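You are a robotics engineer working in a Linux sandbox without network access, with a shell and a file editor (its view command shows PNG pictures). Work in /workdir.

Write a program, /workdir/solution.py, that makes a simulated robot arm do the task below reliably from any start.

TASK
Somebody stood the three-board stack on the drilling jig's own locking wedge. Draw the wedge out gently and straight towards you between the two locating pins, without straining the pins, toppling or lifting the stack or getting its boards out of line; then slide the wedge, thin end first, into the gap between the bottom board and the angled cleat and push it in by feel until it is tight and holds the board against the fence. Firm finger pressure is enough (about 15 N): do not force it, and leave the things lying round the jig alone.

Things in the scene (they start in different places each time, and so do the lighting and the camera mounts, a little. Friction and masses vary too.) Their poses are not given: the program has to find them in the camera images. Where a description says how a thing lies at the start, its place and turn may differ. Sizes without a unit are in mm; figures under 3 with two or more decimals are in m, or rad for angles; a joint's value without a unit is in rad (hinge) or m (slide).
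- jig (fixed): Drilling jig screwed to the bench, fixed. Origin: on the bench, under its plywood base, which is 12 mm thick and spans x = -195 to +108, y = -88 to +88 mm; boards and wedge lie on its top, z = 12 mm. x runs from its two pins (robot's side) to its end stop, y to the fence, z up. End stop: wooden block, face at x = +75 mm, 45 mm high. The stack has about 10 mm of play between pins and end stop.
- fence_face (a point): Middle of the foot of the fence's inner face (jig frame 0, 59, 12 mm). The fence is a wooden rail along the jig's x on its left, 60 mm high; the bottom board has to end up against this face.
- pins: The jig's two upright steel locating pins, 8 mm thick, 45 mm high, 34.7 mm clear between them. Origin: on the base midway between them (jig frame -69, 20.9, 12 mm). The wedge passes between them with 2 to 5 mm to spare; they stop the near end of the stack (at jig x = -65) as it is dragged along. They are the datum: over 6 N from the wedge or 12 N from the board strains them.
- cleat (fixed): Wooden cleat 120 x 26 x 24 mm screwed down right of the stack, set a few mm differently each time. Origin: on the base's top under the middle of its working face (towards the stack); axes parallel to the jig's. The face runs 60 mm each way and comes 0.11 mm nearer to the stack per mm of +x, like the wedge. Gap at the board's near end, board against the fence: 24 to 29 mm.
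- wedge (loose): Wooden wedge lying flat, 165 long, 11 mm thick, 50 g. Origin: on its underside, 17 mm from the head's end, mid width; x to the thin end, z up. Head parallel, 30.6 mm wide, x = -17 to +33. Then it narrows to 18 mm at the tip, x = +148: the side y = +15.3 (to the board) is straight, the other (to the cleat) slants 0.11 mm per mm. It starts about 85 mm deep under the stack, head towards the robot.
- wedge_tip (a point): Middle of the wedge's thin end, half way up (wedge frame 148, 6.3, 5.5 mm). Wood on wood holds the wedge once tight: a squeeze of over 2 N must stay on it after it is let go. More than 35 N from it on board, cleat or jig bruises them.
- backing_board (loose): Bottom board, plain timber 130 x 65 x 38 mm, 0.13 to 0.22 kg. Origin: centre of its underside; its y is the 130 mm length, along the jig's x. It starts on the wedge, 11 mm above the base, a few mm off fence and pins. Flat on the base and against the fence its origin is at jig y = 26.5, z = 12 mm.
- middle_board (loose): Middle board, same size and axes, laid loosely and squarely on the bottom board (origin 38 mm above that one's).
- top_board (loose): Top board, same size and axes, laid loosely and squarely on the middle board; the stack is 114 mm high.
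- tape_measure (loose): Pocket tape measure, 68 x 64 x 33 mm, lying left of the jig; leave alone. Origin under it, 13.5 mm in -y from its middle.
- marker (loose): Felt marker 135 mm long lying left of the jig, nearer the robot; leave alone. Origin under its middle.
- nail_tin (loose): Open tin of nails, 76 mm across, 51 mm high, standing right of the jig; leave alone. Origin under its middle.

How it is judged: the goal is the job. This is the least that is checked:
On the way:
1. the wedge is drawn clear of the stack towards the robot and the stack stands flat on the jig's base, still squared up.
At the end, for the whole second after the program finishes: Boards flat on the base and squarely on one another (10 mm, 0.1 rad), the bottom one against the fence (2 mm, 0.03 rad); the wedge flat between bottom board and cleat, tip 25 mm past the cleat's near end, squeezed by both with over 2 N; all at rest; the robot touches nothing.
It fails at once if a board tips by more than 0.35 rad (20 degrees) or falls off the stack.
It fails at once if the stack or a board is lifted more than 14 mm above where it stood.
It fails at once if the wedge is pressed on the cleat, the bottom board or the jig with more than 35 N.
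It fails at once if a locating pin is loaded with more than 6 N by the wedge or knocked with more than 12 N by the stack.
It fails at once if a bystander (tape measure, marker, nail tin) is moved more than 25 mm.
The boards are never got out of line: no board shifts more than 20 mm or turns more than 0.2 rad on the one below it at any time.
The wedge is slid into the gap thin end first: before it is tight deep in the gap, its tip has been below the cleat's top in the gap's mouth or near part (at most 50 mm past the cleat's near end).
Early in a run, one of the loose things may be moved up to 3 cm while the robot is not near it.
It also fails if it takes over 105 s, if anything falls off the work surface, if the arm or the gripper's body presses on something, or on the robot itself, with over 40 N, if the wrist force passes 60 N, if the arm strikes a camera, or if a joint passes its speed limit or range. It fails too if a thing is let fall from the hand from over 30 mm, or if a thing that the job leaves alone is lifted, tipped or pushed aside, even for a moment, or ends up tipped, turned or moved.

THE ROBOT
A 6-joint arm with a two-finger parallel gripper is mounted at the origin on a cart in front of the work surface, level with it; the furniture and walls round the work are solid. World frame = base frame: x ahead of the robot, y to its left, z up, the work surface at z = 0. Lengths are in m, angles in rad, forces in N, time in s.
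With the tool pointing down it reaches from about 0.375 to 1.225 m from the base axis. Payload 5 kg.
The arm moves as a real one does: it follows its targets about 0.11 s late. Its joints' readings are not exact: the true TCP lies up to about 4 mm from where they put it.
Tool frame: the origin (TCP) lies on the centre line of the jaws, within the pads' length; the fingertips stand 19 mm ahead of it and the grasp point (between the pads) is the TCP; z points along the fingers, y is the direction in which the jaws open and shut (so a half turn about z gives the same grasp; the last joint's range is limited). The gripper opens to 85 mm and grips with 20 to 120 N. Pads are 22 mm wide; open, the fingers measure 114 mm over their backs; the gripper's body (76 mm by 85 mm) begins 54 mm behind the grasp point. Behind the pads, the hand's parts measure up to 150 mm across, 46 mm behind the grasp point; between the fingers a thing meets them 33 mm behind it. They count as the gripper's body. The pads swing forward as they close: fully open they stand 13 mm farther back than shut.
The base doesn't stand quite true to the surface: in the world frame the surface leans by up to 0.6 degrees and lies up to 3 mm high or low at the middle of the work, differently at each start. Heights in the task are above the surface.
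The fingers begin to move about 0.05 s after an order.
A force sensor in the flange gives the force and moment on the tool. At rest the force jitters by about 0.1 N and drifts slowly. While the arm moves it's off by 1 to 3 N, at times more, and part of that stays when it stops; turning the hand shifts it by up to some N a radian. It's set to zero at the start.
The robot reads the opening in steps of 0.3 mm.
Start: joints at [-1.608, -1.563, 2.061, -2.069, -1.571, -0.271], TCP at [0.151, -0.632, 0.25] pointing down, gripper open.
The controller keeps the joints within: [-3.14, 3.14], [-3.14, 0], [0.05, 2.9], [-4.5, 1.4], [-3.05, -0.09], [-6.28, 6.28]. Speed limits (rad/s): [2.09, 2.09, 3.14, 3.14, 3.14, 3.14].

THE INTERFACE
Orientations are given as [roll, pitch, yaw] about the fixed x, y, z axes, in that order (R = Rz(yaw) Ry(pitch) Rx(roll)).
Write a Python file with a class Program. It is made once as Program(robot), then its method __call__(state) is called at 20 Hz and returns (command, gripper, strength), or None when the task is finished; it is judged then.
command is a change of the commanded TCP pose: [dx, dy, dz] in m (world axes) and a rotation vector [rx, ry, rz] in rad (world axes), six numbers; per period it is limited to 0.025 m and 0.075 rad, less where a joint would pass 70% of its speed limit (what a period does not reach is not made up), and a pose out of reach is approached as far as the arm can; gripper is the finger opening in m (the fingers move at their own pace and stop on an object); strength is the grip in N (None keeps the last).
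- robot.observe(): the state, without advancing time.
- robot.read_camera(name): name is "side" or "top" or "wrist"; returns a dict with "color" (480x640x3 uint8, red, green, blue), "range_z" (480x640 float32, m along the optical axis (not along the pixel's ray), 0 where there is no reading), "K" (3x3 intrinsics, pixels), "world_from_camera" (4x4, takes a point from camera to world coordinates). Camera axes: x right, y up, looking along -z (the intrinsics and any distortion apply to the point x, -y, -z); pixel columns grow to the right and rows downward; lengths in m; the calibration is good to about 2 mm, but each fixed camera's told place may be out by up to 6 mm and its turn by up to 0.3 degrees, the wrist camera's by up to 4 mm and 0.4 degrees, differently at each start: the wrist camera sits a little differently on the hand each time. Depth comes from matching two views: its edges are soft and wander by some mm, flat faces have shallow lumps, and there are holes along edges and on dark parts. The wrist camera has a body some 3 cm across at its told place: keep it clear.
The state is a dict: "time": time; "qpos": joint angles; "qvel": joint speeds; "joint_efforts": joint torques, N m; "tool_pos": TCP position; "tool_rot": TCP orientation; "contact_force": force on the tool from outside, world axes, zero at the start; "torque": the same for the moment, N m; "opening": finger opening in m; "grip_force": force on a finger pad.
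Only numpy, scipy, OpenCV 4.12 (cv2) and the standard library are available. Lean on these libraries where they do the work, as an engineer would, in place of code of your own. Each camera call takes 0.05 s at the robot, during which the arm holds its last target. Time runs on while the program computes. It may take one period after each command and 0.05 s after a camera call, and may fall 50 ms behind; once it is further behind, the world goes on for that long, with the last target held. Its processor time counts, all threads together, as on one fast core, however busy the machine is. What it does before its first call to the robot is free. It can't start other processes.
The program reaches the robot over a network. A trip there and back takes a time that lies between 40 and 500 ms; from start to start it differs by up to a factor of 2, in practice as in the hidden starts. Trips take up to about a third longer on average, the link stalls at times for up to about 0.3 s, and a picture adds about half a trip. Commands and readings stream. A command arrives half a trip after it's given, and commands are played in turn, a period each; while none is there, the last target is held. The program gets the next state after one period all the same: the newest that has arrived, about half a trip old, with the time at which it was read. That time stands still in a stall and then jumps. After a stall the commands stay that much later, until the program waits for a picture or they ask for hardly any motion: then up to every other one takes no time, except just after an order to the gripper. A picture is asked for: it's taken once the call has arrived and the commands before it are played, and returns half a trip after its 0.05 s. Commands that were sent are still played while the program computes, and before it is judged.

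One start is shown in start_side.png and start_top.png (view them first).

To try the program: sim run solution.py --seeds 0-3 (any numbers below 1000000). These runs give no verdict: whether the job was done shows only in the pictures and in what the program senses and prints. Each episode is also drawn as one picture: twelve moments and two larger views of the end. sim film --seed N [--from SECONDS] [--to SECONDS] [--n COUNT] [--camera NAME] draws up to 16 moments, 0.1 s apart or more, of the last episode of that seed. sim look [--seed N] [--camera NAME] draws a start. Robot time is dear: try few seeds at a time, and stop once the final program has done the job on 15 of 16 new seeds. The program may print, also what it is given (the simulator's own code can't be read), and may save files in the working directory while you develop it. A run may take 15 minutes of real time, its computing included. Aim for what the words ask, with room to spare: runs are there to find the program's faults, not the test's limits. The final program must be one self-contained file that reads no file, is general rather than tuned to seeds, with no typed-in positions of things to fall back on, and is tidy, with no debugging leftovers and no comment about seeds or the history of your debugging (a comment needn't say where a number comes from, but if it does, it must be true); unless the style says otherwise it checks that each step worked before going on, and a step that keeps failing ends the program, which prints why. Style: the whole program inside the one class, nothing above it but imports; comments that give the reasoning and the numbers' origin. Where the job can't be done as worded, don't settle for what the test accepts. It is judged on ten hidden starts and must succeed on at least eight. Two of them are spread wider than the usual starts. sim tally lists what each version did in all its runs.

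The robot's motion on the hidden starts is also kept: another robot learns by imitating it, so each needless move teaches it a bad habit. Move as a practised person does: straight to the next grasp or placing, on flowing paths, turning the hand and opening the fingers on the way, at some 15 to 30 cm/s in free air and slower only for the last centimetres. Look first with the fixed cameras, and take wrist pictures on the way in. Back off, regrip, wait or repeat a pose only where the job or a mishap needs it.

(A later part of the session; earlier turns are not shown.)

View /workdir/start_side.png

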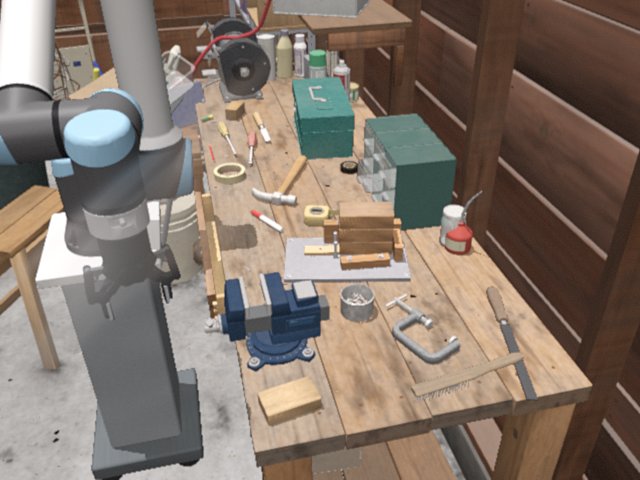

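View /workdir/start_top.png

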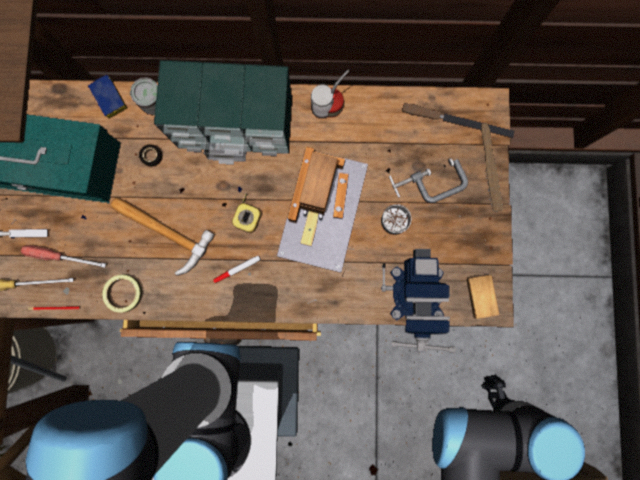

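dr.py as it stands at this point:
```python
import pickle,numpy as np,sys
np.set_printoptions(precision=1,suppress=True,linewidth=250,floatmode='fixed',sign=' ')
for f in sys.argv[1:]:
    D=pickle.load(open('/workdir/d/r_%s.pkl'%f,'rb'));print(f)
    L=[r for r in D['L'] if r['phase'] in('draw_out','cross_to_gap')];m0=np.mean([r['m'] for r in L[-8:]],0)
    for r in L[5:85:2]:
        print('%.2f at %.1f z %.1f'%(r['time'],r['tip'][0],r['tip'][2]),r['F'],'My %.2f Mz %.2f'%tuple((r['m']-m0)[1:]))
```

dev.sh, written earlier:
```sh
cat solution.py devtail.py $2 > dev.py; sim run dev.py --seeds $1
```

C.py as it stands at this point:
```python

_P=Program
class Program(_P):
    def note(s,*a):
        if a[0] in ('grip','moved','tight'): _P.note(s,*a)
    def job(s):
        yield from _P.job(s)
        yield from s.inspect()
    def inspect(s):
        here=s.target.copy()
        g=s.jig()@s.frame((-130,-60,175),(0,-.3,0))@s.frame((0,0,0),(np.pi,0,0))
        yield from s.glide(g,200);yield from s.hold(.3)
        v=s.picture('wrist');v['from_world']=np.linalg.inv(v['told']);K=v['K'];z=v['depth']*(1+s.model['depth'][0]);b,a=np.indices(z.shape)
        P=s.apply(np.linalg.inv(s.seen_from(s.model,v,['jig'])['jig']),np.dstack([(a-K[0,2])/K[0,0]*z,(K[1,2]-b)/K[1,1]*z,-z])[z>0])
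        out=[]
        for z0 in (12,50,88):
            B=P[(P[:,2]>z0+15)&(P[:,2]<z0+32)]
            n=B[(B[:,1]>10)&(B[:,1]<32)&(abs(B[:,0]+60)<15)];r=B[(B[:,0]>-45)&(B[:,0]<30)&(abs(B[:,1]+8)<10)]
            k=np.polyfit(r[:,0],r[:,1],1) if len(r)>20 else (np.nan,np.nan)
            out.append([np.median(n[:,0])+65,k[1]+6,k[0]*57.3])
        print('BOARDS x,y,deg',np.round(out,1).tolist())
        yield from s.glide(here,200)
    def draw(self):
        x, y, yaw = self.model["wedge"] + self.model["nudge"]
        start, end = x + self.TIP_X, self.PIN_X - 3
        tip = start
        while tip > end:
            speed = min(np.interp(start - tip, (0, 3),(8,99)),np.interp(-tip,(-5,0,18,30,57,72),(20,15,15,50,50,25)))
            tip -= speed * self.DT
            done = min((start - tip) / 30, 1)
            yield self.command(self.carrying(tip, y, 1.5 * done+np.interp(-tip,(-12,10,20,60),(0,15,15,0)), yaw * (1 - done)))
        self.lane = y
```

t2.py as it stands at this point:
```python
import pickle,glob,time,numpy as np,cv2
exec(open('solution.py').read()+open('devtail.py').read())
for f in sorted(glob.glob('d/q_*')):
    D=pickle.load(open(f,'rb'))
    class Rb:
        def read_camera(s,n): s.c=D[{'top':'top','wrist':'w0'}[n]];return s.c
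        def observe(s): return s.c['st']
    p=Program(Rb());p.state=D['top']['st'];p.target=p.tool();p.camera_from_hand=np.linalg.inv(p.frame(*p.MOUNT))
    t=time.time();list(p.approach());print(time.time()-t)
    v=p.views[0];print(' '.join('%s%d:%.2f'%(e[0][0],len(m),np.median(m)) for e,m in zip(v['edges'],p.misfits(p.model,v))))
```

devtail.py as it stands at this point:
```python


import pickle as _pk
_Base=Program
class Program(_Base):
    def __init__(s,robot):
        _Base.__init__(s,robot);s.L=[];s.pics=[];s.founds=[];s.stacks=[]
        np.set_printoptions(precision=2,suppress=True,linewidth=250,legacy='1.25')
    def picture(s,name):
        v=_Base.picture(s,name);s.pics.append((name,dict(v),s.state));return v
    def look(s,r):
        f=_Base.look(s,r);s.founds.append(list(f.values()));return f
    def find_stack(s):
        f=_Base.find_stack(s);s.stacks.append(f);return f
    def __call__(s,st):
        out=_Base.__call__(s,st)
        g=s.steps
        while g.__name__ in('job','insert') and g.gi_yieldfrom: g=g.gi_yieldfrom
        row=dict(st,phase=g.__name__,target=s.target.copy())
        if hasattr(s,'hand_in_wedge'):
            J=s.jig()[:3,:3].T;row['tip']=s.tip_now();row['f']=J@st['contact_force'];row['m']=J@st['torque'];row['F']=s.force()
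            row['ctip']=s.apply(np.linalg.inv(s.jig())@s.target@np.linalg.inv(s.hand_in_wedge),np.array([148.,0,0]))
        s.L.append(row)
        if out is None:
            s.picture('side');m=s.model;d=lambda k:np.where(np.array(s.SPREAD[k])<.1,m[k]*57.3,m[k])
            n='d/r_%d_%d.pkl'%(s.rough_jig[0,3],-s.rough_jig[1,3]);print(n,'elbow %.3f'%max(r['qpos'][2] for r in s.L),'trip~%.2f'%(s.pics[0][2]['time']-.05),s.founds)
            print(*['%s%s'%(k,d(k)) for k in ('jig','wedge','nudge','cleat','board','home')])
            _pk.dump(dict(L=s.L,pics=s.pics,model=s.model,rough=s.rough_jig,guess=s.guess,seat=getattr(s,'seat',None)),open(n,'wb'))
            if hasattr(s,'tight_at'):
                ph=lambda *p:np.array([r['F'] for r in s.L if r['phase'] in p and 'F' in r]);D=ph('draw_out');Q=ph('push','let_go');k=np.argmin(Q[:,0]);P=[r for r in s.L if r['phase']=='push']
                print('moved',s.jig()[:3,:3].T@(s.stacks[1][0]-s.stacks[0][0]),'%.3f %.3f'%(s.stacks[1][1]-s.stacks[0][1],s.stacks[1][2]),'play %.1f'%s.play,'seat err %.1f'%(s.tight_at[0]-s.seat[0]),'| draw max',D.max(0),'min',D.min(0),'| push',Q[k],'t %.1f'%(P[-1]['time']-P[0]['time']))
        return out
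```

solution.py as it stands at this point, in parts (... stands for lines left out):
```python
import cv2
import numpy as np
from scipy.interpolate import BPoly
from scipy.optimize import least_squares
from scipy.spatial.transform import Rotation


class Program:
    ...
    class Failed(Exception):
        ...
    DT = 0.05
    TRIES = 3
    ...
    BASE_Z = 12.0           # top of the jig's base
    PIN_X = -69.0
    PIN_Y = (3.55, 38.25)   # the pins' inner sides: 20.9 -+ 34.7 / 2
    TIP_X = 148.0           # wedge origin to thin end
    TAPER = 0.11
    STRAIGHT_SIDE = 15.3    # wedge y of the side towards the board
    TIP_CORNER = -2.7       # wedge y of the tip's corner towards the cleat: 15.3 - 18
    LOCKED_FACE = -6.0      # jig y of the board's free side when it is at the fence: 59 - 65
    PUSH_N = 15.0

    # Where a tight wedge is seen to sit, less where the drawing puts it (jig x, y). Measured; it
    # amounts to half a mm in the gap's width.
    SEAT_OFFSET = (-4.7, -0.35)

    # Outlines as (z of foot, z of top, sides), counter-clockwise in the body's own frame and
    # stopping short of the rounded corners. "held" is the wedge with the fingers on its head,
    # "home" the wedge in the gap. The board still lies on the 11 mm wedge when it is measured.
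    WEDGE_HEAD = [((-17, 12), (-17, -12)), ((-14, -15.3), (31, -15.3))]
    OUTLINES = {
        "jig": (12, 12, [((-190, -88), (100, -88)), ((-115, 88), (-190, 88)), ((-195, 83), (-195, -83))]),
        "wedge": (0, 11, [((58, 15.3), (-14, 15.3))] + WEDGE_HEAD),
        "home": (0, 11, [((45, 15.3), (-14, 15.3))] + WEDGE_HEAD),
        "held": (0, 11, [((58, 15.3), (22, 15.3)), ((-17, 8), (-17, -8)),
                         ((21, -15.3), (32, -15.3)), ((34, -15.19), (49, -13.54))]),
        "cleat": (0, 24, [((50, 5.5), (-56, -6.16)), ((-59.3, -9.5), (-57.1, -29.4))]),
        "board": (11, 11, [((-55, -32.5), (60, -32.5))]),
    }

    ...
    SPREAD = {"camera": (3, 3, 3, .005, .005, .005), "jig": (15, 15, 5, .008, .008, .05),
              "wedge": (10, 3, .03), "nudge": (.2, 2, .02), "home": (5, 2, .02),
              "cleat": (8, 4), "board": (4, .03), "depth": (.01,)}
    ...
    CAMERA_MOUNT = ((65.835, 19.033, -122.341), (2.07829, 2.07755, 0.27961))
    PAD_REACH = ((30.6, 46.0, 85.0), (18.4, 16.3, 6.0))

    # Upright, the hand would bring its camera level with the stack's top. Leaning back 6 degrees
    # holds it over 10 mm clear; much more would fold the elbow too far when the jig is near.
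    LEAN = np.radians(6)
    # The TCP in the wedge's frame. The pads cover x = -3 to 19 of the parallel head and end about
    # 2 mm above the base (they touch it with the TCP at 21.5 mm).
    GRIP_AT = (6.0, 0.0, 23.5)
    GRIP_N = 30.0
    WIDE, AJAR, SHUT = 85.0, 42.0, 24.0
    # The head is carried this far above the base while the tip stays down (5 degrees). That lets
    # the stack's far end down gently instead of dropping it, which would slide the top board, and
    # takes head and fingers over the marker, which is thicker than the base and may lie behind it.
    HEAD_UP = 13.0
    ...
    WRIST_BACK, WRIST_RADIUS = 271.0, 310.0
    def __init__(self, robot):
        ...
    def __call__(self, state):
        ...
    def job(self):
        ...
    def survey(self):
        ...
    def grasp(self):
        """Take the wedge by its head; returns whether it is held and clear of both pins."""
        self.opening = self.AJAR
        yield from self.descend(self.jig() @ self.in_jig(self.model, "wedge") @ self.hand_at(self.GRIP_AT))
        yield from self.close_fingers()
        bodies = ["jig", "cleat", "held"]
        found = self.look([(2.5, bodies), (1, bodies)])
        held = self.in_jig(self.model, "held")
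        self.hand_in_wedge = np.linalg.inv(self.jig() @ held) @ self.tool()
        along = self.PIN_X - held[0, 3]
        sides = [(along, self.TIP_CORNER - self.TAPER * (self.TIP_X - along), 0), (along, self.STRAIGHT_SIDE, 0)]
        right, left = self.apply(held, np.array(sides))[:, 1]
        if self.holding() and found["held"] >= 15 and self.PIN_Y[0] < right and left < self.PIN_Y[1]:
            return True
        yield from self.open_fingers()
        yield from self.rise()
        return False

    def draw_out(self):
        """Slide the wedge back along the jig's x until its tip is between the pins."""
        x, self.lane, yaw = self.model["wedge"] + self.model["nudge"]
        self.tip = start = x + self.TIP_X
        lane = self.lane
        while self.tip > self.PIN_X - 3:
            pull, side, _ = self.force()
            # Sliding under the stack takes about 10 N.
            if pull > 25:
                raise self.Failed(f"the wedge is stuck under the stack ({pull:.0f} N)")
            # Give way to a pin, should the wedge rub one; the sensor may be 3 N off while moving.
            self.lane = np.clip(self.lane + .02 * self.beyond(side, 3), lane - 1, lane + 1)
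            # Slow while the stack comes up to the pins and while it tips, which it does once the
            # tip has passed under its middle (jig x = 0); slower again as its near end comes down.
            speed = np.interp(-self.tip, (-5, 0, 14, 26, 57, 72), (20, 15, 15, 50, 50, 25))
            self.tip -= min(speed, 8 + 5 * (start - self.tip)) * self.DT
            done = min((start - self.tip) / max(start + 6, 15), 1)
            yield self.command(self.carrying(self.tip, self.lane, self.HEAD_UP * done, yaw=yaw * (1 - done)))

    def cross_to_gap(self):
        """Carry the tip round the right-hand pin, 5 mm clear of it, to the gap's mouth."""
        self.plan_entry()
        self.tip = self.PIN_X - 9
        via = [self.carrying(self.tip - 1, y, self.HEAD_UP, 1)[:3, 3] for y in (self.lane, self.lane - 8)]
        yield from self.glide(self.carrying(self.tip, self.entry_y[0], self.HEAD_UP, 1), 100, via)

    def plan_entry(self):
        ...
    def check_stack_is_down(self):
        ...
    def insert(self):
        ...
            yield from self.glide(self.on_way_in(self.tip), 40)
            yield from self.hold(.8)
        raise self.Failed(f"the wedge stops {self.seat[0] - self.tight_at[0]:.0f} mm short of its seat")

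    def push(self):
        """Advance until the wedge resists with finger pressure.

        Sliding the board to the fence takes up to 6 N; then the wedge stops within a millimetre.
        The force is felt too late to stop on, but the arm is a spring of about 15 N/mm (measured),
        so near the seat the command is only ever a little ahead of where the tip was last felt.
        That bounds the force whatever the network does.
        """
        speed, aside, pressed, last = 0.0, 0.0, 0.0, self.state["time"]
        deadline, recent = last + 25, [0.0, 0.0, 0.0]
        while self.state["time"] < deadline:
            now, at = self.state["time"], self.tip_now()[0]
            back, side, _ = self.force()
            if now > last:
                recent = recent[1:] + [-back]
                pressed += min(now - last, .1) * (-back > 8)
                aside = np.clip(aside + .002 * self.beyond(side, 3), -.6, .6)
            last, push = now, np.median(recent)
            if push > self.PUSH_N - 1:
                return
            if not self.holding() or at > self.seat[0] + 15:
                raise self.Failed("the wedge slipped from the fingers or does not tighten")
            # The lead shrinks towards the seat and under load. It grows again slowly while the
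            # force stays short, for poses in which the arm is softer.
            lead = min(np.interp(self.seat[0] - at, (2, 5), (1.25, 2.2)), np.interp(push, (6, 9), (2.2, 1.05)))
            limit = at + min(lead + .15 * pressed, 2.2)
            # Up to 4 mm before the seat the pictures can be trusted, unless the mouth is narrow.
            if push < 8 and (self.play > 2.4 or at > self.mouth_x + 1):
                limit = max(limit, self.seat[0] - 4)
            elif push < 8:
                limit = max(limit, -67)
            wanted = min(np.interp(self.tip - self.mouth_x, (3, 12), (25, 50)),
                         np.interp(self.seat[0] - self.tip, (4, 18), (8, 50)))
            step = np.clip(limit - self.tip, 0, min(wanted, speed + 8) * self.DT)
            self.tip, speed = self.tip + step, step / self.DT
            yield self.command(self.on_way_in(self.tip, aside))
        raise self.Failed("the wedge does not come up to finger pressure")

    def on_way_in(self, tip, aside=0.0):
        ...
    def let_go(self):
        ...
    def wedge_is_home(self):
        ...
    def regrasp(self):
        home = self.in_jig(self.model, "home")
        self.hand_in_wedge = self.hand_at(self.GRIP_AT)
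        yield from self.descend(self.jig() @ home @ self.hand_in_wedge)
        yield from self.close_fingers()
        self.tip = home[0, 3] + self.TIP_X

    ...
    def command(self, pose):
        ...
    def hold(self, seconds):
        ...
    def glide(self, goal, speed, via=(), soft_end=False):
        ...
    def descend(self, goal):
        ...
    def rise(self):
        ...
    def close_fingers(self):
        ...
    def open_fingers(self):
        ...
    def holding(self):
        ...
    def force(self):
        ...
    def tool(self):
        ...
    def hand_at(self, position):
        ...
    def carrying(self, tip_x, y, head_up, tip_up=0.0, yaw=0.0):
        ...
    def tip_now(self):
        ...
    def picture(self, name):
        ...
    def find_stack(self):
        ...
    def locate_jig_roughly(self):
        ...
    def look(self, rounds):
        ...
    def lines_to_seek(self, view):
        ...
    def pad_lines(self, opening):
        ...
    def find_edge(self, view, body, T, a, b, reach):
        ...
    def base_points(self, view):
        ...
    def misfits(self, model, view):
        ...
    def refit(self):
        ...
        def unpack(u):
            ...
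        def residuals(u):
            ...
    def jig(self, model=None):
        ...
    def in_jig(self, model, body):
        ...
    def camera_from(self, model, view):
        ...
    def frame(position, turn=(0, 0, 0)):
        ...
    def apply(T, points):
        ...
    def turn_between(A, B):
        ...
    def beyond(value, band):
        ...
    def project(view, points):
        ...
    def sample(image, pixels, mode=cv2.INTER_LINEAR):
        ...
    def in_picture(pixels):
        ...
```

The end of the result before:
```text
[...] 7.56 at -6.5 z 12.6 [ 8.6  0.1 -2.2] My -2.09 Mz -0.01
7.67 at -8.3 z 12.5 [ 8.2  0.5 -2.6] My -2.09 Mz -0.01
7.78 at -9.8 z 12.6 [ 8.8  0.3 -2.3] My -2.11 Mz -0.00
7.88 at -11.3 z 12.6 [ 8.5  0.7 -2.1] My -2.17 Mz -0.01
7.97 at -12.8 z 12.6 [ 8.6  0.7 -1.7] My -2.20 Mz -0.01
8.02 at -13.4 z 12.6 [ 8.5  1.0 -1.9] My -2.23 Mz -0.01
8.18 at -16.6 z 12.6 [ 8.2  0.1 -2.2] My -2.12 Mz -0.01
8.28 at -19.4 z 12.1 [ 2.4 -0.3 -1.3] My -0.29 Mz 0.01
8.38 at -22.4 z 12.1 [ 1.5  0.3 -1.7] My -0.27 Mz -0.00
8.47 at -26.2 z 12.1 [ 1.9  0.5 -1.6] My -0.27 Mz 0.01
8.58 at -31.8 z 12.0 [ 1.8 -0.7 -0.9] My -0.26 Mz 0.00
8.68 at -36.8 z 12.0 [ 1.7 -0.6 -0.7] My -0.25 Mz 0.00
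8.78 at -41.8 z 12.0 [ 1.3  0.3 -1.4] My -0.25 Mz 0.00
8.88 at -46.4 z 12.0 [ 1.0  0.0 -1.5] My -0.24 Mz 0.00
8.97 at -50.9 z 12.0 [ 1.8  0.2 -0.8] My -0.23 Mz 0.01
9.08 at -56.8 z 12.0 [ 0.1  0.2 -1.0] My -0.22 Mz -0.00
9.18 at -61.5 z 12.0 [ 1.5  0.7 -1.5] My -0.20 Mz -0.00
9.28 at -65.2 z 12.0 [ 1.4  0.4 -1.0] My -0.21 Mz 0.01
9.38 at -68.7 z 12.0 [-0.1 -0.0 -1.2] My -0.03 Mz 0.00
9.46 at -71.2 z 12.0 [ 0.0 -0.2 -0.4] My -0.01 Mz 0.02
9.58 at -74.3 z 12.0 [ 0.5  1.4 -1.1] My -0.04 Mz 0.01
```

```bash
cd /workdir; python3 - <<'E'
s=open('solution.py').read()
def rep(a,b):
    global s
    assert s.count(a)==1,a
    s=s.replace(a,b)
rep('''        bodies = ["jig", "cleat", "held"]
''','''        bodies = ["jig", "held"]
''')
rep("SEAT_OFFSET = (-4.7, -0.35)","SEAT_OFFSET = (-3.5, -0.45)")
rep('''Measured; it
    # amounts to half a mm in the gap's width.''','''Measured; it
    # amounts to 0.4 mm in the gap's width.''')
rep('''    # 2 mm above the base (they touch it with the TCP at 21.5 mm).
    GRIP_AT = (6.0, 0.0, 23.5)''','''    # 2 mm above the base (they touch it with the TCP at 21.5 mm). Aimed from the first picture
    # alone, the fingers land 0.6 mm to the left on average (measured), which y takes back.
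    GRIP_AT = (6.0, -0.6, 23.5)''')
rep('''        self.hand_in_wedge = self.hand_at(self.GRIP_AT)
''','')
a=s.index('        x, self.lane, yaw = self.model["wedge"]');b=s.index('    def cross_to_gap')
s=s[:a]+'''        x, y, yaw = self.model["wedge"] + self.model["nudge"]
        self.tip = start = x + self.TIP_X
        # The wedge is straightened about the point between the pins, and its straight side is kept
        # 2.7 mm or more from the left one. The slanted side only draws away from the right one.
        middle = np.mean(self.PIN_Y)
        self.lane, aside = np.clip(y + yaw * (self.PIN_X - x), middle - 2, middle - .7), 0.0
        while self.tip > self.PIN_X - 3:
            pull, side, _ = self.force()
            # Sliding under the stack takes about 10 N, of which the base's friction is 4.
            if pull > 25:
                raise self.Failed(f"the wedge is stuck under the stack ({pull:.0f} N)")
            # Give way to a pin, should the wedge rub one; the sensor may be 3 N off while moving.
            aside = np.clip(aside + .02 * self.beyond(side, 3), -1, 1)
            # Slow while the stack comes up to the pins and while it tips, which it does once the
            # tip has passed under its middle (jig x = 0); slow again as its near end comes down.
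            speed = min(np.interp(start - self.tip, (0, 1, 6, 12), (6, 12, 12, 50)),
                        np.interp(-self.tip, (-5, 0, 16, 26, 57, 72), (22, 16, 16, 50, 50, 25)))
            self.tip -= speed * self.DT
            # The head is fully up just before the stack tips.
            done = min((start - self.tip) / max(start + 6, 15), 1)
            yield self.command(self.carrying(self.tip, y + (self.lane - y) * done + aside,
                                             self.HEAD_UP * done ** 1.5, yaw=yaw * (1 - done)))

'''+s[b:]
a=s.index('        Sliding the board to the fence takes');b=s.index('            wanted = min(')
s=s[:a]+'''        Sliding the board to the fence takes 3 to 9 N; then the wedge stops within a millimetre.
        The force is felt too late to stop on, but the arm is a spring of 10 to 17 N/mm (measured),
        so near the seat the command is only ever a little ahead of where the tip was last felt.
        That bounds the force however late the readings are.
        """
        speed, aside, extra = 0.0, 0.0, 0.0
        felt = deque([(self.state["time"], self.tip_now()[0], 0.0)] * 6, maxlen=6)
        deadline = self.state["time"] + 25
        while self.state["time"] < deadline:
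            now, at = self.state["time"], self.tip_now()[0]
            along, side, _ = self.force()
            fresh = now > felt[-1][0]   # in a stall of the link the same reading comes again
            if fresh:
                felt.append((now, at, -along))
            push = np.median([reading[2] for reading in felt][-3:])
            if push > self.PUSH_N - 1:
                return
            if not self.holding() or at > self.seat[0] + 15:
                raise self.Failed("the wedge slipped from the fingers or does not tighten")
            if fresh:
                # Let the wedge find its own line between board and cleat.
                aside = np.clip(aside + .002 * self.beyond(side, 3), -.6, .6)
                # Standing still (under 0.5 mm/s) short of the force, lean on it a little harder.
                if push > 5 and at - felt[0][1] < .5 * (now - felt[0][0]):
                    extra += .1 * (self.PUSH_N + 1.5 - push) * self.DT
            # The lead shrinks towards the seat and under load.
            lead = min(np.interp(self.seat[0] - at, (2, 5), (1.3, 2.2)), np.interp(push, (6, 9), (2.2, 1.15)))
            limit = at + min(lead + extra, 2.2)
            # The pictures give the seat to about 1 mm and are trusted up to 4 mm before it. A mouth
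            # with under 1.2 mm of play on each side is entered by feel as well.
            if push < 8:
                limit = max(limit, self.seat[0] - 4 if self.play > 2.4 or at > self.mouth_x + 1 else -67)
'''+s[b:]
rep("import cv2\n","from collections import deque\n\nimport cv2\n")
open('solution.py','w').write(s)
d=open('devtail.py').read()
d=d.replace("            s.picture('side');","            s.picture('side');s.picture('top');")
open('devtail.py','w').write(d)
E
rm d/r_*; sh dev.sh 200-207 extra.py | grep -v drawn
```

```text
seed 200: ran (24.99 s, 0.72 s of it while the program computed)
  peaks (forces smoothed over 0.04 s; joint_speed as a share of its limit): {'wrist_N': 15.92, 'joint_speed': 0.21}
  printed:
    Done: the wedge is tight and the board is at the fence.
    BOARDS x,y,deg [[0.7, -0.4, 0.0], [2.0, -0.7, 0.4], [4.0, -1.0, 0.4]]
    PULL 9.2 then 0.7
    d/r_551_326.pkl elbow 2.634 trip~0.16 [[66, 54, 42, 25, 17], [24, 37], [48, 27, 63]]
    jig[ 3.1   8.07 -1.59 -0.03 -0.17  0.35] wedge[-127.21   20.84    0.21] nudge[ 0.02  0.43 -0.26] cleat[  0.27 -27.21] board[26.82  0.13] home[-122.07  -21.63    0.1 ]
    moved [ -1.68  -0.52 -11.99] -0.011 0.024 play 9.9 seat err -0.5 | draw max [7.76 1.47 0.06] min [-0.37 -1.02 -3.12] | push [-15.34  -3.88   3.26] t 5.0
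seed 201: ran (25.54 s, 0.57 s of it while the program computed)
  peaks (forces smoothed over 0.04 s; joint_speed as a share of its limit): {'wrist_N': 15.43, 'joint_speed': 0.24}
  printed:
    Done: the wedge is tight and the board is at the fence.
    BOARDS x,y,deg [[2.1, -0.3, 0.1], [4.5, -1.0, 0.0], [7.5, -0.5, 0.0]]
    PULL 8.7 then 0.6
    d/r_632_293.pkl elbow 2.541 trip~0.12 [[64, 54, 54, 25, 17], [23, 37], [61, 23, 63]]
    jig[ 4.63  3.55 -5.41  0.32  0.05 -0.14] wedge[-123.87   21.25    0.11] nudge[-0.07 -0.15  0.17] cleat[  1.38 -25.37] board[23.64 -0.54] home[-137.74  -21.58    0.01]
    moved [  1.75   1.05 -10.97] 0.014 0.007 play 5.8 seat err -0.5 | draw max [7.4  0.89 0.58] min [ 0.07 -0.6  -2.93] | push [-14.97  -2.76   2.85] t 5.6
seed 202: ran (25.62 s, 0.75 s of it while the program computed)
  peaks (forces smoothed over 0.04 s; joint_speed as a share of its limit): {'wrist_N': 14.57, 'joint_speed': 0.23}
  printed:
    Done: the wedge is tight and the board is at the fence.
    BOARDS x,y,deg [[2.0, -0.1, -0.1], [2.7, -0.7, -0.0], [4.0, -1.6, 0.4]]
    PULL 8.3 then 0.8
    d/r_532_277.pkl elbow 2.713 trip~0.17 [[64, 54, 57, 22, 19], [28, 37], [63, 25, 63]]
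    jig[-2.09  6.54 -5.09  0.08  0.41  0.2 ] wedge[-129.91   21.27    0.24] nudge[-0.09  0.05  0.02] cleat[ -0.29 -25.7 ] board[24.71 -0.31] home[-136.21  -21.48    0.08]
    moved [  0.19  -0.64 -10.98] 0.022 0.005 play 6.8 seat err 0.8 | draw max [ 9.4   0.91 -0.17] min [ 0.01 -0.76 -3.76] | push [-15.17  -2.88   2.25] t 5.5
seed 203: ran (26.06 s, 0.62 s of it while the program computed)
  peaks (forces smoothed over 0.04 s; joint_speed as a share of its limit): {'wrist_N': 14.96, 'joint_speed': 0.23}
  printed:
    Done: the wedge is tight and the board is at the fence.
    BOARDS x,y,deg [[1.0, -0.2, 0.3], [1.1, -0.6, 0.2], [0.4, 0.1, 0.4]]
    PULL 8.3 then 0.6
    d/r_578_280.pkl elbow 2.642 trip~0.13 [[69, 42, 64, 26, 18], [22, 37], [66, 20, 63]]
    jig[ 1.35 -3.42 -1.39 -0.25  0.09 -4.13] wedge[-125.15   21.37   -0.85] nudge[0.13 0.33 0.07] cleat[ -0.32 -23.95] board[25.93  0.2 ] home[-153.21  -21.58   -0.07]
    moved [ -7.34   0.15 -11.22] -0.013 0.003 play 5.7 seat err -0.6 | draw max [11.94  1.68  0.17] min [-0.2  -0.57 -4.69] | push [-15.25  -3.84   2.49] t 5.6
seed 204: ran (26.27 s, 0.79 s of it while the program computed)
  peaks (forces smoothed over 0.04 s; joint_speed as a share of its limit): {'wrist_N': 14.76, 'joint_speed': 0.25}
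  printed:
    Done: the wedge is tight and the board is at the fence.
    BOARDS x,y,deg [[1.4, 0.2, 0.7], [4.0, -0.0, 0.1], [6.1, -0.2, 0.0]]
    PULL 8.1 then 0.8
    d/r_662_248.pkl elbow 2.535 trip~0.10 [[60, 46, 64, 27, 19], [23, 37], [59, 22, 63]]
    jig[-3.75  5.47 -1.24  0.15  0.35  1.49] wedge[-123.05   21.09   -0.76] nudge[-0.01  0.    0.18] cleat[ -1.54 -26.78] board[24.31 -0.52] home[-127.68  -21.56   -0.06]
    moved [  3.27   0.18 -11.3 ] 0.001 0.015 play 7.8 seat err -0.1 | draw max [ 7.89  0.7  -0.34] min [ 0.05 -0.89 -3.52] | push [-14.92  -0.64   3.36] t 5.9
seed 205: ran (27.65 s, 0.72 s of it while the program computed)
  peaks (forces smoothed over 0.04 s; joint_speed as a share of its limit): {'wrist_N': 15.46, 'joint_speed': 0.23}
  printed:
    Done: the wedge is tight and the board is at the fence.
    BOARDS x,y,deg [[2.0, -0.2, 0.5], [1.6, -0.2, 0.0], [0.4, -0.3, -0.4]]
    PULL 7.7 then 0.5
    d/r_643_272.pkl elbow 2.536 trip~0.18 [[58, 53, 64, 24, 16], [27, 36], [53, 25, 63]]
    jig[ 2.19  3.67 -3.03  0.07  0.19  1.59] wedge[-129.18   20.64   -0.28] nudge[0.02 0.37 0.14] cleat[ -0.26 -27.56] board[24.73 -0.26] home[-119.59  -21.46   -0.04]
    moved [ -4.22   0.06 -11.28] 0.010 0.012 play 8.7 seat err -0.7 | draw max [13.55  0.76  0.04] min [-0.6  -1.24 -5.79] | push [-15.96  -2.69   3.46] t 6.9
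seed 206: ran (26.64 s, 0.68 s of it while the program computed)
  peaks (forces smoothed over 0.04 s; joint_speed as a share of its limit): {'wrist_N': 15.41, 'joint_speed': 0.24}
  printed:
    Done: the wedge is tight and the board is at the fence.
    BOARDS x,y,deg [[1.4, -0.5, -0.1], [2.5, -0.5, -0.5], [4.5, -0.3, -0.3]]
    PULL 7.0 then 0.3
    d/r_655_306.pkl elbow 2.500 trip~0.13 [[67, 54, 64, 23, 17], [21, 37], [56, 27, 63]]
    jig[ 4.03  7.24 -4.59 -0.04 -0.03 -0.85] wedge[-126.21   21.43    0.1 ] nudge[0.11 0.   0.19] cleat[  1.5  -27.33] board[24.02 -0.28] home[-121.08  -21.7     0.02]
    moved [ -1.67  -1.   -11.51] -0.010 0.014 play 7.6 seat err -0.5 | draw max [7.93 1.09 0.37] min [-0.05 -0.89 -3.01] | push [-15.54  -1.63   3.8 ] t 6.2
seed 207: ran (25.52 s, 0.68 s of it while the program computed)
  peaks (forces smoothed over 0.04 s; joint_speed as a share of its limit): {'wrist_N': 14.53, 'joint_speed': 0.25}
  printed:
    Done: the wedge is tight and the board is at the fence.
    BOARDS x,y,deg [[1.2, -0.1, 0.1], [1.9, 0.1, -0.1], [4.3, -0.2, 0.4]]
    PULL 8.2 then 0.8
    d/r_521_177.pkl elbow 2.778 trip~0.14 [[65, 54, 64, 26, 16], [21, 36], [59, 24, 63]]
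    jig[ 3.58  6.88 -0.7  -0.08  0.72 -0.49] wedge[-124.97   20.22   -0.74] nudge[-0.11  0.08  0.19] cleat[ -0.21 -26.32] board[24.47 -0.72] home[-130.58  -21.47    0.03]
    moved [ -1.27   0.55 -10.64] 0.017 0.036 play 7.7 seat err 0.7 | draw max [ 8.72  1.07 -0.02] min [ 0.39 -0.91 -3.45] | push [-15.24  -2.54   3.09] t 5.3
8 run
```

```bash
cd /workdir; python3 dr.py 643_272 578_280 | awk 'NR<34||(NR>41&&NR<74)'; python3 - <<'E'
import pickle,numpy as np,cv2
rows=[]
for f in ('551_326','578_280'):
    D=pickle.load(open('/workdir/d/r_%s.pkl'%f,'rb'));c=[v['color'] for n,v,s in D['pics'] if n=='wrist'][0];r,g,b=cv2.split(c.astype('f4'))
    rows.append(np.hstack([c[...,::-1],cv2.cvtColor(np.clip((r-b)/(r+b+10)*600+80,0,255).astype('u1'),8)]))
cv2.imwrite('/workdir/a.png',np.vstack(rows))
E
```

View /workdir/a.png

```text
643_272
5.98 at 18.7 z 12.0 [ 1.5 -0.6 -0.5] My -0.28 Mz -0.02
6.08 at 18.6 z 12.2 [ 3.7 -0.4 -0.7] My -0.79 Mz 0.01
6.18 at 17.6 z 12.2 [ 3.3 -0.3 -1.5] My -0.76 Mz 0.02
6.28 at 16.6 z 12.3 [ 9.0  0.1 -2.9] My -2.33 Mz 0.05
6.36 at 16.3 z 12.7 [12.1  0.1 -3.9] My -3.15 Mz 0.10
6.48 at 15.0 z 12.9 [13.5  0.2 -5.2] My -3.46 Mz 0.06
6.58 at 13.9 z 12.8 [12.7  0.1 -5.3] My -3.27 Mz 0.03
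6.68 at 12.2 z 12.8 [12.5  0.5 -5.1] My -3.24 Mz 0.01
6.77 at 10.5 z 12.8 [12.7 -0.3 -5.8] My -3.21 Mz -0.00
6.88 at 8.2 z 12.8 [11.8  0.0 -4.5] My -3.16 Mz -0.00
6.97 at 6.0 z 12.8 [11.2 -0.3 -4.9] My -3.11 Mz 0.01
7.08 at 3.7 z 12.8 [11.7  0.0 -4.1] My -3.07 Mz -0.00
7.18 at 1.9 z 12.8 [11.2 -0.6 -4.0] My -3.02 Mz 0.00
7.28 at 0.1 z 12.8 [10.7  0.5 -4.4] My -3.00 Mz -0.01
7.38 at -1.5 z 12.8 [10.8  0.0 -4.0] My -2.96 Mz -0.01
7.47 at -3.0 z 12.7 [11.6 -1.0 -3.9] My -2.95 Mz 0.00
7.58 at -4.6 z 12.8 [10.4  0.5 -3.7] My -2.89 Mz 0.00
7.67 at -6.1 z 12.8 [ 9.7 -0.5 -3.1] My -2.56 Mz -0.02
7.78 at -7.9 z 12.7 [ 8.9 -0.7 -2.8] My -2.39 Mz -0.01
7.88 at -9.6 z 12.7 [ 9.0 -0.3 -2.0] My -2.42 Mz -0.01
7.98 at -11.2 z 12.7 [ 9.1 -0.0 -1.9] My -2.46 Mz -0.01
8.07 at -12.6 z 12.7 [ 8.7 -0.3 -1.9] My -2.52 Mz -0.01
8.18 at -14.1 z 12.7 [ 9.2 -0.1 -1.8] My -2.59 Mz -0.01
8.28 at -15.9 z 12.7 [10.0 -0.8 -2.8] My -2.67 Mz 0.00
8.38 at -17.9 z 12.8 [ 9.4 -0.5 -1.7] My -2.75 Mz 0.00
8.47 at -20.3 z 12.7 [ 4.4  0.2 -1.0] My -0.98 Mz -0.01
8.58 at -25.4 z 12.1 [ 0.9 -0.7 -0.8] My -0.19 Mz -0.00
8.67 at -29.3 z 12.0 [ 0.8  0.3  0.0] My -0.20 Mz -0.00
8.78 at -35.1 z 12.0 [ 0.9 -0.5 -0.9] My -0.18 Mz -0.00
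8.88 at -40.1 z 12.0 [ 0.7 -0.8 -1.2] My -0.17 Mz 0.01
8.96 at -43.8 z 12.0 [ 2.1 -0.1 -0.7] My -0.17 Mz -0.00
9.08 at -50.1 z 12.0 [ 1.4 -0.4 -0.7] My -0.17 Mz 0.00
578_280
5.58 at 22.6 z 12.1 [ 2.6  0.3 -1.1] My -0.62 Mz 0.02
5.68 at 22.0 z 12.2 [ 3.2  0.4 -0.8] My -0.70 Mz -0.02
5.78 at 21.0 z 12.2 [ 2.9 -0.1 -1.2] My -0.68 Mz -0.02
5.88 at 19.8 z 12.2 [ 3.2  0.1 -1.2] My -0.65 Mz -0.02
5.97 at 18.7 z 12.2 [ 2.9  0.5 -1.2] My -0.66 Mz -0.01
6.08 at 17.5 z 12.2 [ 7.7  1.7 -3.0] My -1.90 Mz -0.03
6.18 at 16.7 z 12.7 [ 9.5  1.1 -3.2] My -2.30 Mz -0.06
6.28 at 15.0 z 12.8 [11.1  0.7 -4.1] My -2.85 Mz -0.04
6.38 at 13.0 z 12.8 [11.5  0.8 -4.0] My -2.85 Mz -0.05
6.47 at 10.8 z 12.8 [11.9  0.1 -4.6] My -2.81 Mz -0.05
6.58 at 8.6 z 12.8 [11.2  0.5 -4.4] My -2.81 Mz -0.03
6.68 at 6.3 z 12.8 [10.8  0.4 -4.3] My -2.78 Mz -0.04
6.78 at 4.4 z 12.8 [10.3  0.9 -4.3] My -2.75 Mz -0.05
6.88 at 2.5 z 12.8 [ 9.8  0.2 -4.2] My -2.75 Mz -0.04
6.98 at 0.6 z 12.8 [ 9.2  0.6 -4.0] My -2.71 Mz -0.04
7.08 at -0.9 z 12.8 [10.0  0.8 -3.8] My -2.66 Mz -0.03
7.17 at -2.4 z 12.8 [10.2  0.7 -3.4] My -2.63 Mz -0.04
7.28 at -4.1 z 12.8 [10.3  0.6 -3.7] My -2.65 Mz -0.03
7.38 at -5.7 z 12.8 [ 8.5  0.6 -2.9] My -2.33 Mz -0.05
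7.47 at -7.4 z 12.7 [ 8.1  0.6 -2.7] My -2.15 Mz -0.05
7.58 at -9.2 z 12.7 [ 8.0  0.2 -2.0] My -2.20 Mz -0.03
7.67 at -10.6 z 12.7 [ 7.8  0.8 -1.8] My -2.24 Mz -0.03
7.78 at -12.4 z 12.7 [ 8.1  0.3 -2.4] My -2.29 Mz -0.03
7.87 at -13.7 z 12.7 [ 8.5  0.7 -1.8] My -2.34 Mz -0.03
7.98 at -15.6 z 12.7 [ 9.2  0.8 -2.9] My -2.42 Mz -0.03
8.07 at -17.3 z 12.8 [ 9.6  0.9 -2.2] My -2.49 Mz -0.04
8.18 at -20.0 z 12.7 [ 4.3 -0.6 -2.0] My -0.86 Mz -0.03
8.28 at -24.3 z 12.1 [ 1.2  0.9 -0.7] My -0.17 Mz -0.01
8.33 at -26.9 z 12.0 [ 0.8  0.7 -0.2] My -0.15 Mz -0.01
8.47 at -33.7 z 12.1 [-0.1  0.4 -0.9] My -0.08 Mz -0.01
8.58 at -37.9 z 12.0 [ 1.4  0.6 -0.2] My -0.17 Mz -0.02
```

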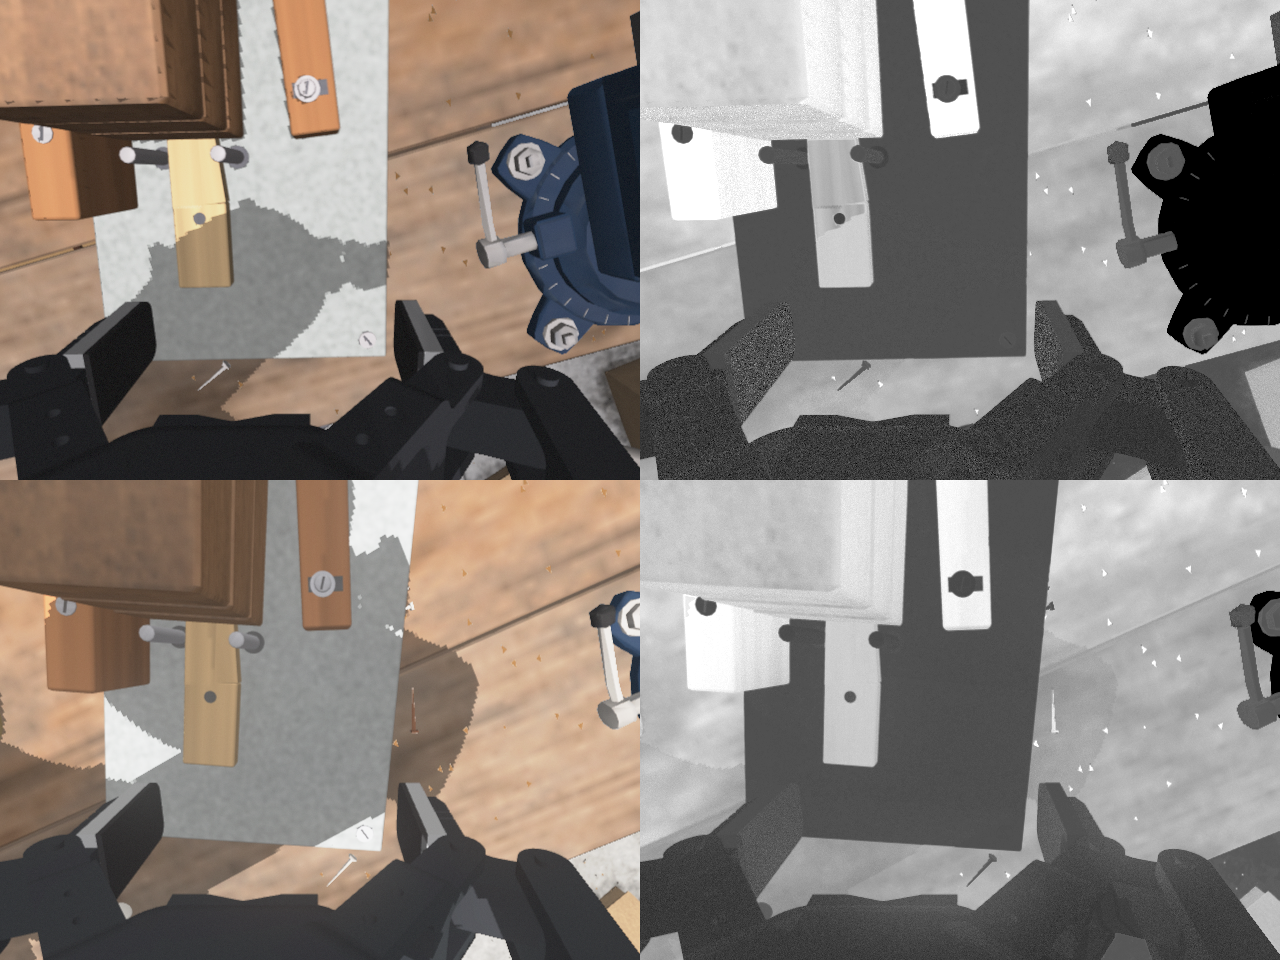

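```bash
cd /workdir; python3 - <<'E'
s=open('solution.py').read()
def rep(a,b):
    global s
    assert s.count(a)==1,a
    s=s.replace(a,b)
rep("np.interp(start - self.tip, (0, 1, 6, 12), (6, 12, 12, 50))","np.interp(start - self.tip, (1.5, 3, 7, 12), (4, 12, 12, 50))")
a=s.index("            # The head is fully up just");b=s.index("    def cross_to_gap")
s=s[:a]+'''            # The head starts up in the first 2 mm, before the stack meets the pins, and then rises
            # only as fast as keeps the stack's near end (x = -65) 5 mm up. Were that end forced
            # up along the pins, their friction would load the wedge and so drag it on them harder.
            eased = np.sin(np.pi / 2 * min((start - self.tip) / 2, 1)) ** 2
            head_up = eased * min(5 * self.TIP_X / max(self.tip + 65, 1), self.HEAD_UP)
            done = min((start - self.tip) / 25, 1)
            yield self.command(self.carrying(self.tip, y + (self.lane - y) * done + aside, head_up, yaw=yaw * (1 - done)))

'''+s[b:]
rep('''"home" the wedge in the gap. The board still lies on the 11 mm wedge when it is measured.''','''"home" the wedge in the gap; from the lookout's height its rounded edges make it look 0.25 mm
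    # narrower on each side. The board still lies on the 11 mm wedge when it is measured.''')
rep("((-14, -15.3), (31, -15.3))]","((-14, -15.05), (31, -15.05))]")
rep("((58, 15.3), (-14, 15.3))] + W","((58, 15.05), (-14, 15.05))] + W")
rep("((45, 15.3), (-14, 15.3))] + W","((45, 15.05), (-14, 15.05))] + W")
open('solution.py','w').write(s)
E
sh dev.sh 205,203,200,201 insp.py | grep -v drawn; python3 dr.py 643_272 | head -44
```

```text
seed 205: ran (21.69 s, 0.73 s of it while the program computed)
  peaks (forces smoothed over 0.04 s; joint_speed as a share of its limit): {'wrist_N': 15.44, 'joint_speed': 0.23}
  printed:
    Done: the wedge is tight and the board is at the fence.
    BOARDS x,y,deg [[1.5, -0.3, 0.5], [1.4, -0.3, -0.1], [0.1, -0.4, -0.3]]
    d/r_643_272.pkl elbow 2.536 trip~0.18 [[57, 52, 64, 26, 16], [27, 36], [53, 26, 63]]
    jig[ 2.32  3.75 -2.85  0.    0.12  1.57] wedge[-129.21   20.5     0.06] nudge[-0.03  0.22 -0.11] cleat[ -0.29 -27.69] board[24.59 -0.28] home[-119.56  -21.53    0.13]
    moved [ -4.17   1.17 -11.01] 0.010 0.025 play 8.7 seat err -1.2 | draw max [11.48  0.67 -0.09] min [-0.55 -1.75 -5.24] | push [-15.72  -3.06   3.59] t 6.3
seed 203: ran (20.62 s, 0.68 s of it while the program computed)
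  peaks (forces smoothed over 0.04 s; joint_speed as a share of its limit): {'wrist_N': 15.55, 'joint_speed': 0.23}
  printed:
    Done: the wedge is tight and the board is at the fence.
    BOARDS x,y,deg [[0.6, -0.6, 0.4], [0.9, -0.8, 0.6], [-0.0, -0.1, 0.5]]
    d/r_578_280.pkl elbow 2.640 trip~0.13 [[69, 42, 64, 23, 18], [23, 37], [66, 20, 63]]
    jig[ 1.35 -3.3  -1.46 -0.33  0.14 -4.1 ] wedge[-125.19   21.17   -0.4 ] nudge[ 0.16  0.32 -0.31] cleat[ -0.37 -24.04] board[25.86  0.22] home[-153.15  -21.63    0.09]
    moved [ -8.29  -0.2  -11.23] -0.054 0.036 play 5.7 seat err -0.4 | draw max [9.52 0.97 0.43] min [-0.59 -0.6  -4.05] | push [-15.38  -4.67   2.13] t 5.6
seed 200: ran (19.85 s, 0.7 s of it while the program computed)
  peaks (forces smoothed over 0.04 s; joint_speed as a share of its limit): {'wrist_N': 16.03, 'joint_speed': 0.21}
  printed:
    Done: the wedge is tight and the board is at the fence.
    BOARDS x,y,deg [[0.6, -0.5, 0.1], [2.1, -0.8, 0.2], [4.4, -1.2, -0.1]]
    d/r_551_326.pkl elbow 2.634 trip~0.16 [[66, 54, 64, 23, 17], [24, 37], [48, 27, 63]]
    jig[ 3.05  8.14 -1.54 -0.04 -0.19  0.37] wedge[-127.16   21.22    0.  ] nudge[ 0.03  0.32 -0.19] cleat[  0.24 -27.25] board[26.75  0.09] home[-122.07  -21.64    0.27]
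    moved [ -1.71   0.2  -11.72] -0.001 0.014 play 9.9 seat err -0.1 | draw max [6.83 1.4  0.63] min [-0.38 -0.92 -3.05] | push [-15.25  -3.99   3.79] t 5.2
seed 201: ran (20.11 s, 0.5 s of it while the program computed)
  peaks (forces smoothed over 0.04 s; joint_speed as a share of its limit): {'wrist_N': 15.22, 'joint_speed': 0.24}
  printed:
    Done: the wedge is tight and the board is at the fence.
    BOARDS x,y,deg [[1.5, -0.4, 0.1], [4.4, -1.2, -0.0], [7.4, -0.6, 0.1]]
    d/r_632_293.pkl elbow 2.540 trip~0.12 [[63, 54, 64, 26, 17], [23, 37], [62, 22, 63]]
    jig[ 4.61  3.59 -5.52  0.31  0.11 -0.13] wedge[-123.9    21.42    0.22] nudge[-0.03 -0.07 -0.05] cleat[  1.35 -25.37] board[23.65 -0.5 ] home[-137.73  -21.56    0.21]
    moved [  1.81   0.48 -11.14] -0.006 0.018 play 5.7 seat err -0.1 | draw max [6.5  0.65 0.59] min [-0.04 -0.77 -2.55] | push [-15.43  -2.28   3.42] t 5.6
4 run
643_272
5.99 at 18.7 z 12.0 [ 0.4 -1.5 -0.4] My -0.04 Mz -0.12
6.09 at 18.6 z 12.1 [ 3.1 -1.0 -1.1] My -0.76 Mz -0.05
6.19 at 18.3 z 12.1 [ 3.5 -0.7 -1.6] My -0.78 Mz -0.01
6.29 at 18.0 z 12.1 [ 2.8 -0.3 -1.7] My -0.82 Mz 0.01
6.37 at 17.8 z 12.2 [ 2.6 -0.4 -1.2] My -0.83 Mz 0.01
6.49 at 17.3 z 12.3 [ 2.9 -0.2 -1.5] My -0.90 Mz 0.02
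6.58 at 16.7 z 12.3 [ 3.1 -0.5 -2.1] My -0.87 Mz 0.01
6.69 at 15.5 z 12.2 [ 4.5 -0.2 -2.4] My -1.29 Mz -0.01
6.78 at 15.0 z 12.6 [10.8  0.4 -5.1] My -2.89 Mz 0.03
6.88 at 13.9 z 12.7 [10.7  0.1 -5.0] My -2.90 Mz 0.00
6.98 at 12.6 z 12.7 [ 9.9 -0.1 -4.5] My -2.76 Mz -0.00
7.09 at 10.9 z 12.7 [10.3  0.2 -3.8] My -2.78 Mz -0.00
7.18 at 9.0 z 12.7 [10.2 -0.4 -4.0] My -2.77 Mz -0.01
7.29 at 6.7 z 12.7 [10.3 -0.0 -4.0] My -2.85 Mz -0.02
7.39 at 4.5 z 12.7 [10.3  0.0 -3.7] My -2.88 Mz -0.01
7.48 at 2.7 z 12.7 [11.1 -0.4 -4.3] My -2.91 Mz -0.01
7.59 at 0.8 z 12.7 [11.1  0.5 -3.8] My -2.94 Mz -0.01
7.69 at -0.8 z 12.7 [11.3  0.0 -3.9] My -2.95 Mz -0.01
7.78 at -2.2 z 12.7 [11.5 -0.4 -4.0] My -2.95 Mz -0.01
7.89 at -4.0 z 12.7 [11.3 -0.3 -3.5] My -2.94 Mz -0.01
7.98 at -5.4 z 12.7 [10.9  0.2 -3.2] My -2.93 Mz -0.01
8.08 at -7.0 z 12.8 [ 9.7 -0.1 -2.8] My -2.70 Mz -0.01
8.18 at -8.7 z 12.7 [ 9.1 -0.3 -2.1] My -2.44 Mz -0.02
8.29 at -10.5 z 12.7 [ 9.0 -0.5 -2.4] My -2.47 Mz -0.01
8.39 at -12.1 z 12.7 [ 9.0 -0.0 -1.5] My -2.52 Mz -0.01
8.47 at -13.4 z 12.7 [ 9.7  0.1 -1.9] My -2.57 Mz -0.01
8.59 at -15.2 z 12.7 [10.1  0.5 -2.3] My -2.65 Mz -0.01
8.68 at -16.7 z 12.7 [10.3  0.5 -2.2] My -2.72 Mz -0.00
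8.79 at -19.5 z 12.8 [ 9.6  0.1 -2.3] My -2.72 Mz -0.01
8.89 at -23.7 z 12.2 [ 1.2 -0.5 -0.7] My -0.23 Mz -0.00
8.97 at -27.1 z 12.0 [ 2.1 -0.1 -0.5] My -0.20 Mz 0.00
9.08 at -32.9 z 12.0 [ 1.4 -0.2 -0.5] My -0.20 Mz 0.00
9.19 at -38.2 z 12.0 [ 0.3 -1.0 -0.5] My -0.19 Mz 0.01
9.29 at -43.2 z 12.0 [ 0.2 -0.7 -0.7] My -0.18 Mz 0.01
9.38 at -47.8 z 12.0 [ 0.2 -1.2 -0.1] My -0.19 Mz -0.00
9.48 at -52.8 z 12.0 [ 0.6  0.1 -1.1] My -0.18 Mz -0.01
9.59 at -58.2 z 12.0 [ 0.1  0.4 -0.9] My -0.16 Mz -0.00
9.68 at -62.3 z 12.0 [ 0.6  0.1 -1.0] My -0.15 Mz -0.00
9.79 at -66.6 z 12.0 [ 0.3 -0.7 -0.7] My -0.14 Mz -0.01
9.89 at -69.9 z 11.9 [ 0.0 -0.5 -0.5] My -0.02 Mz 0.00
```

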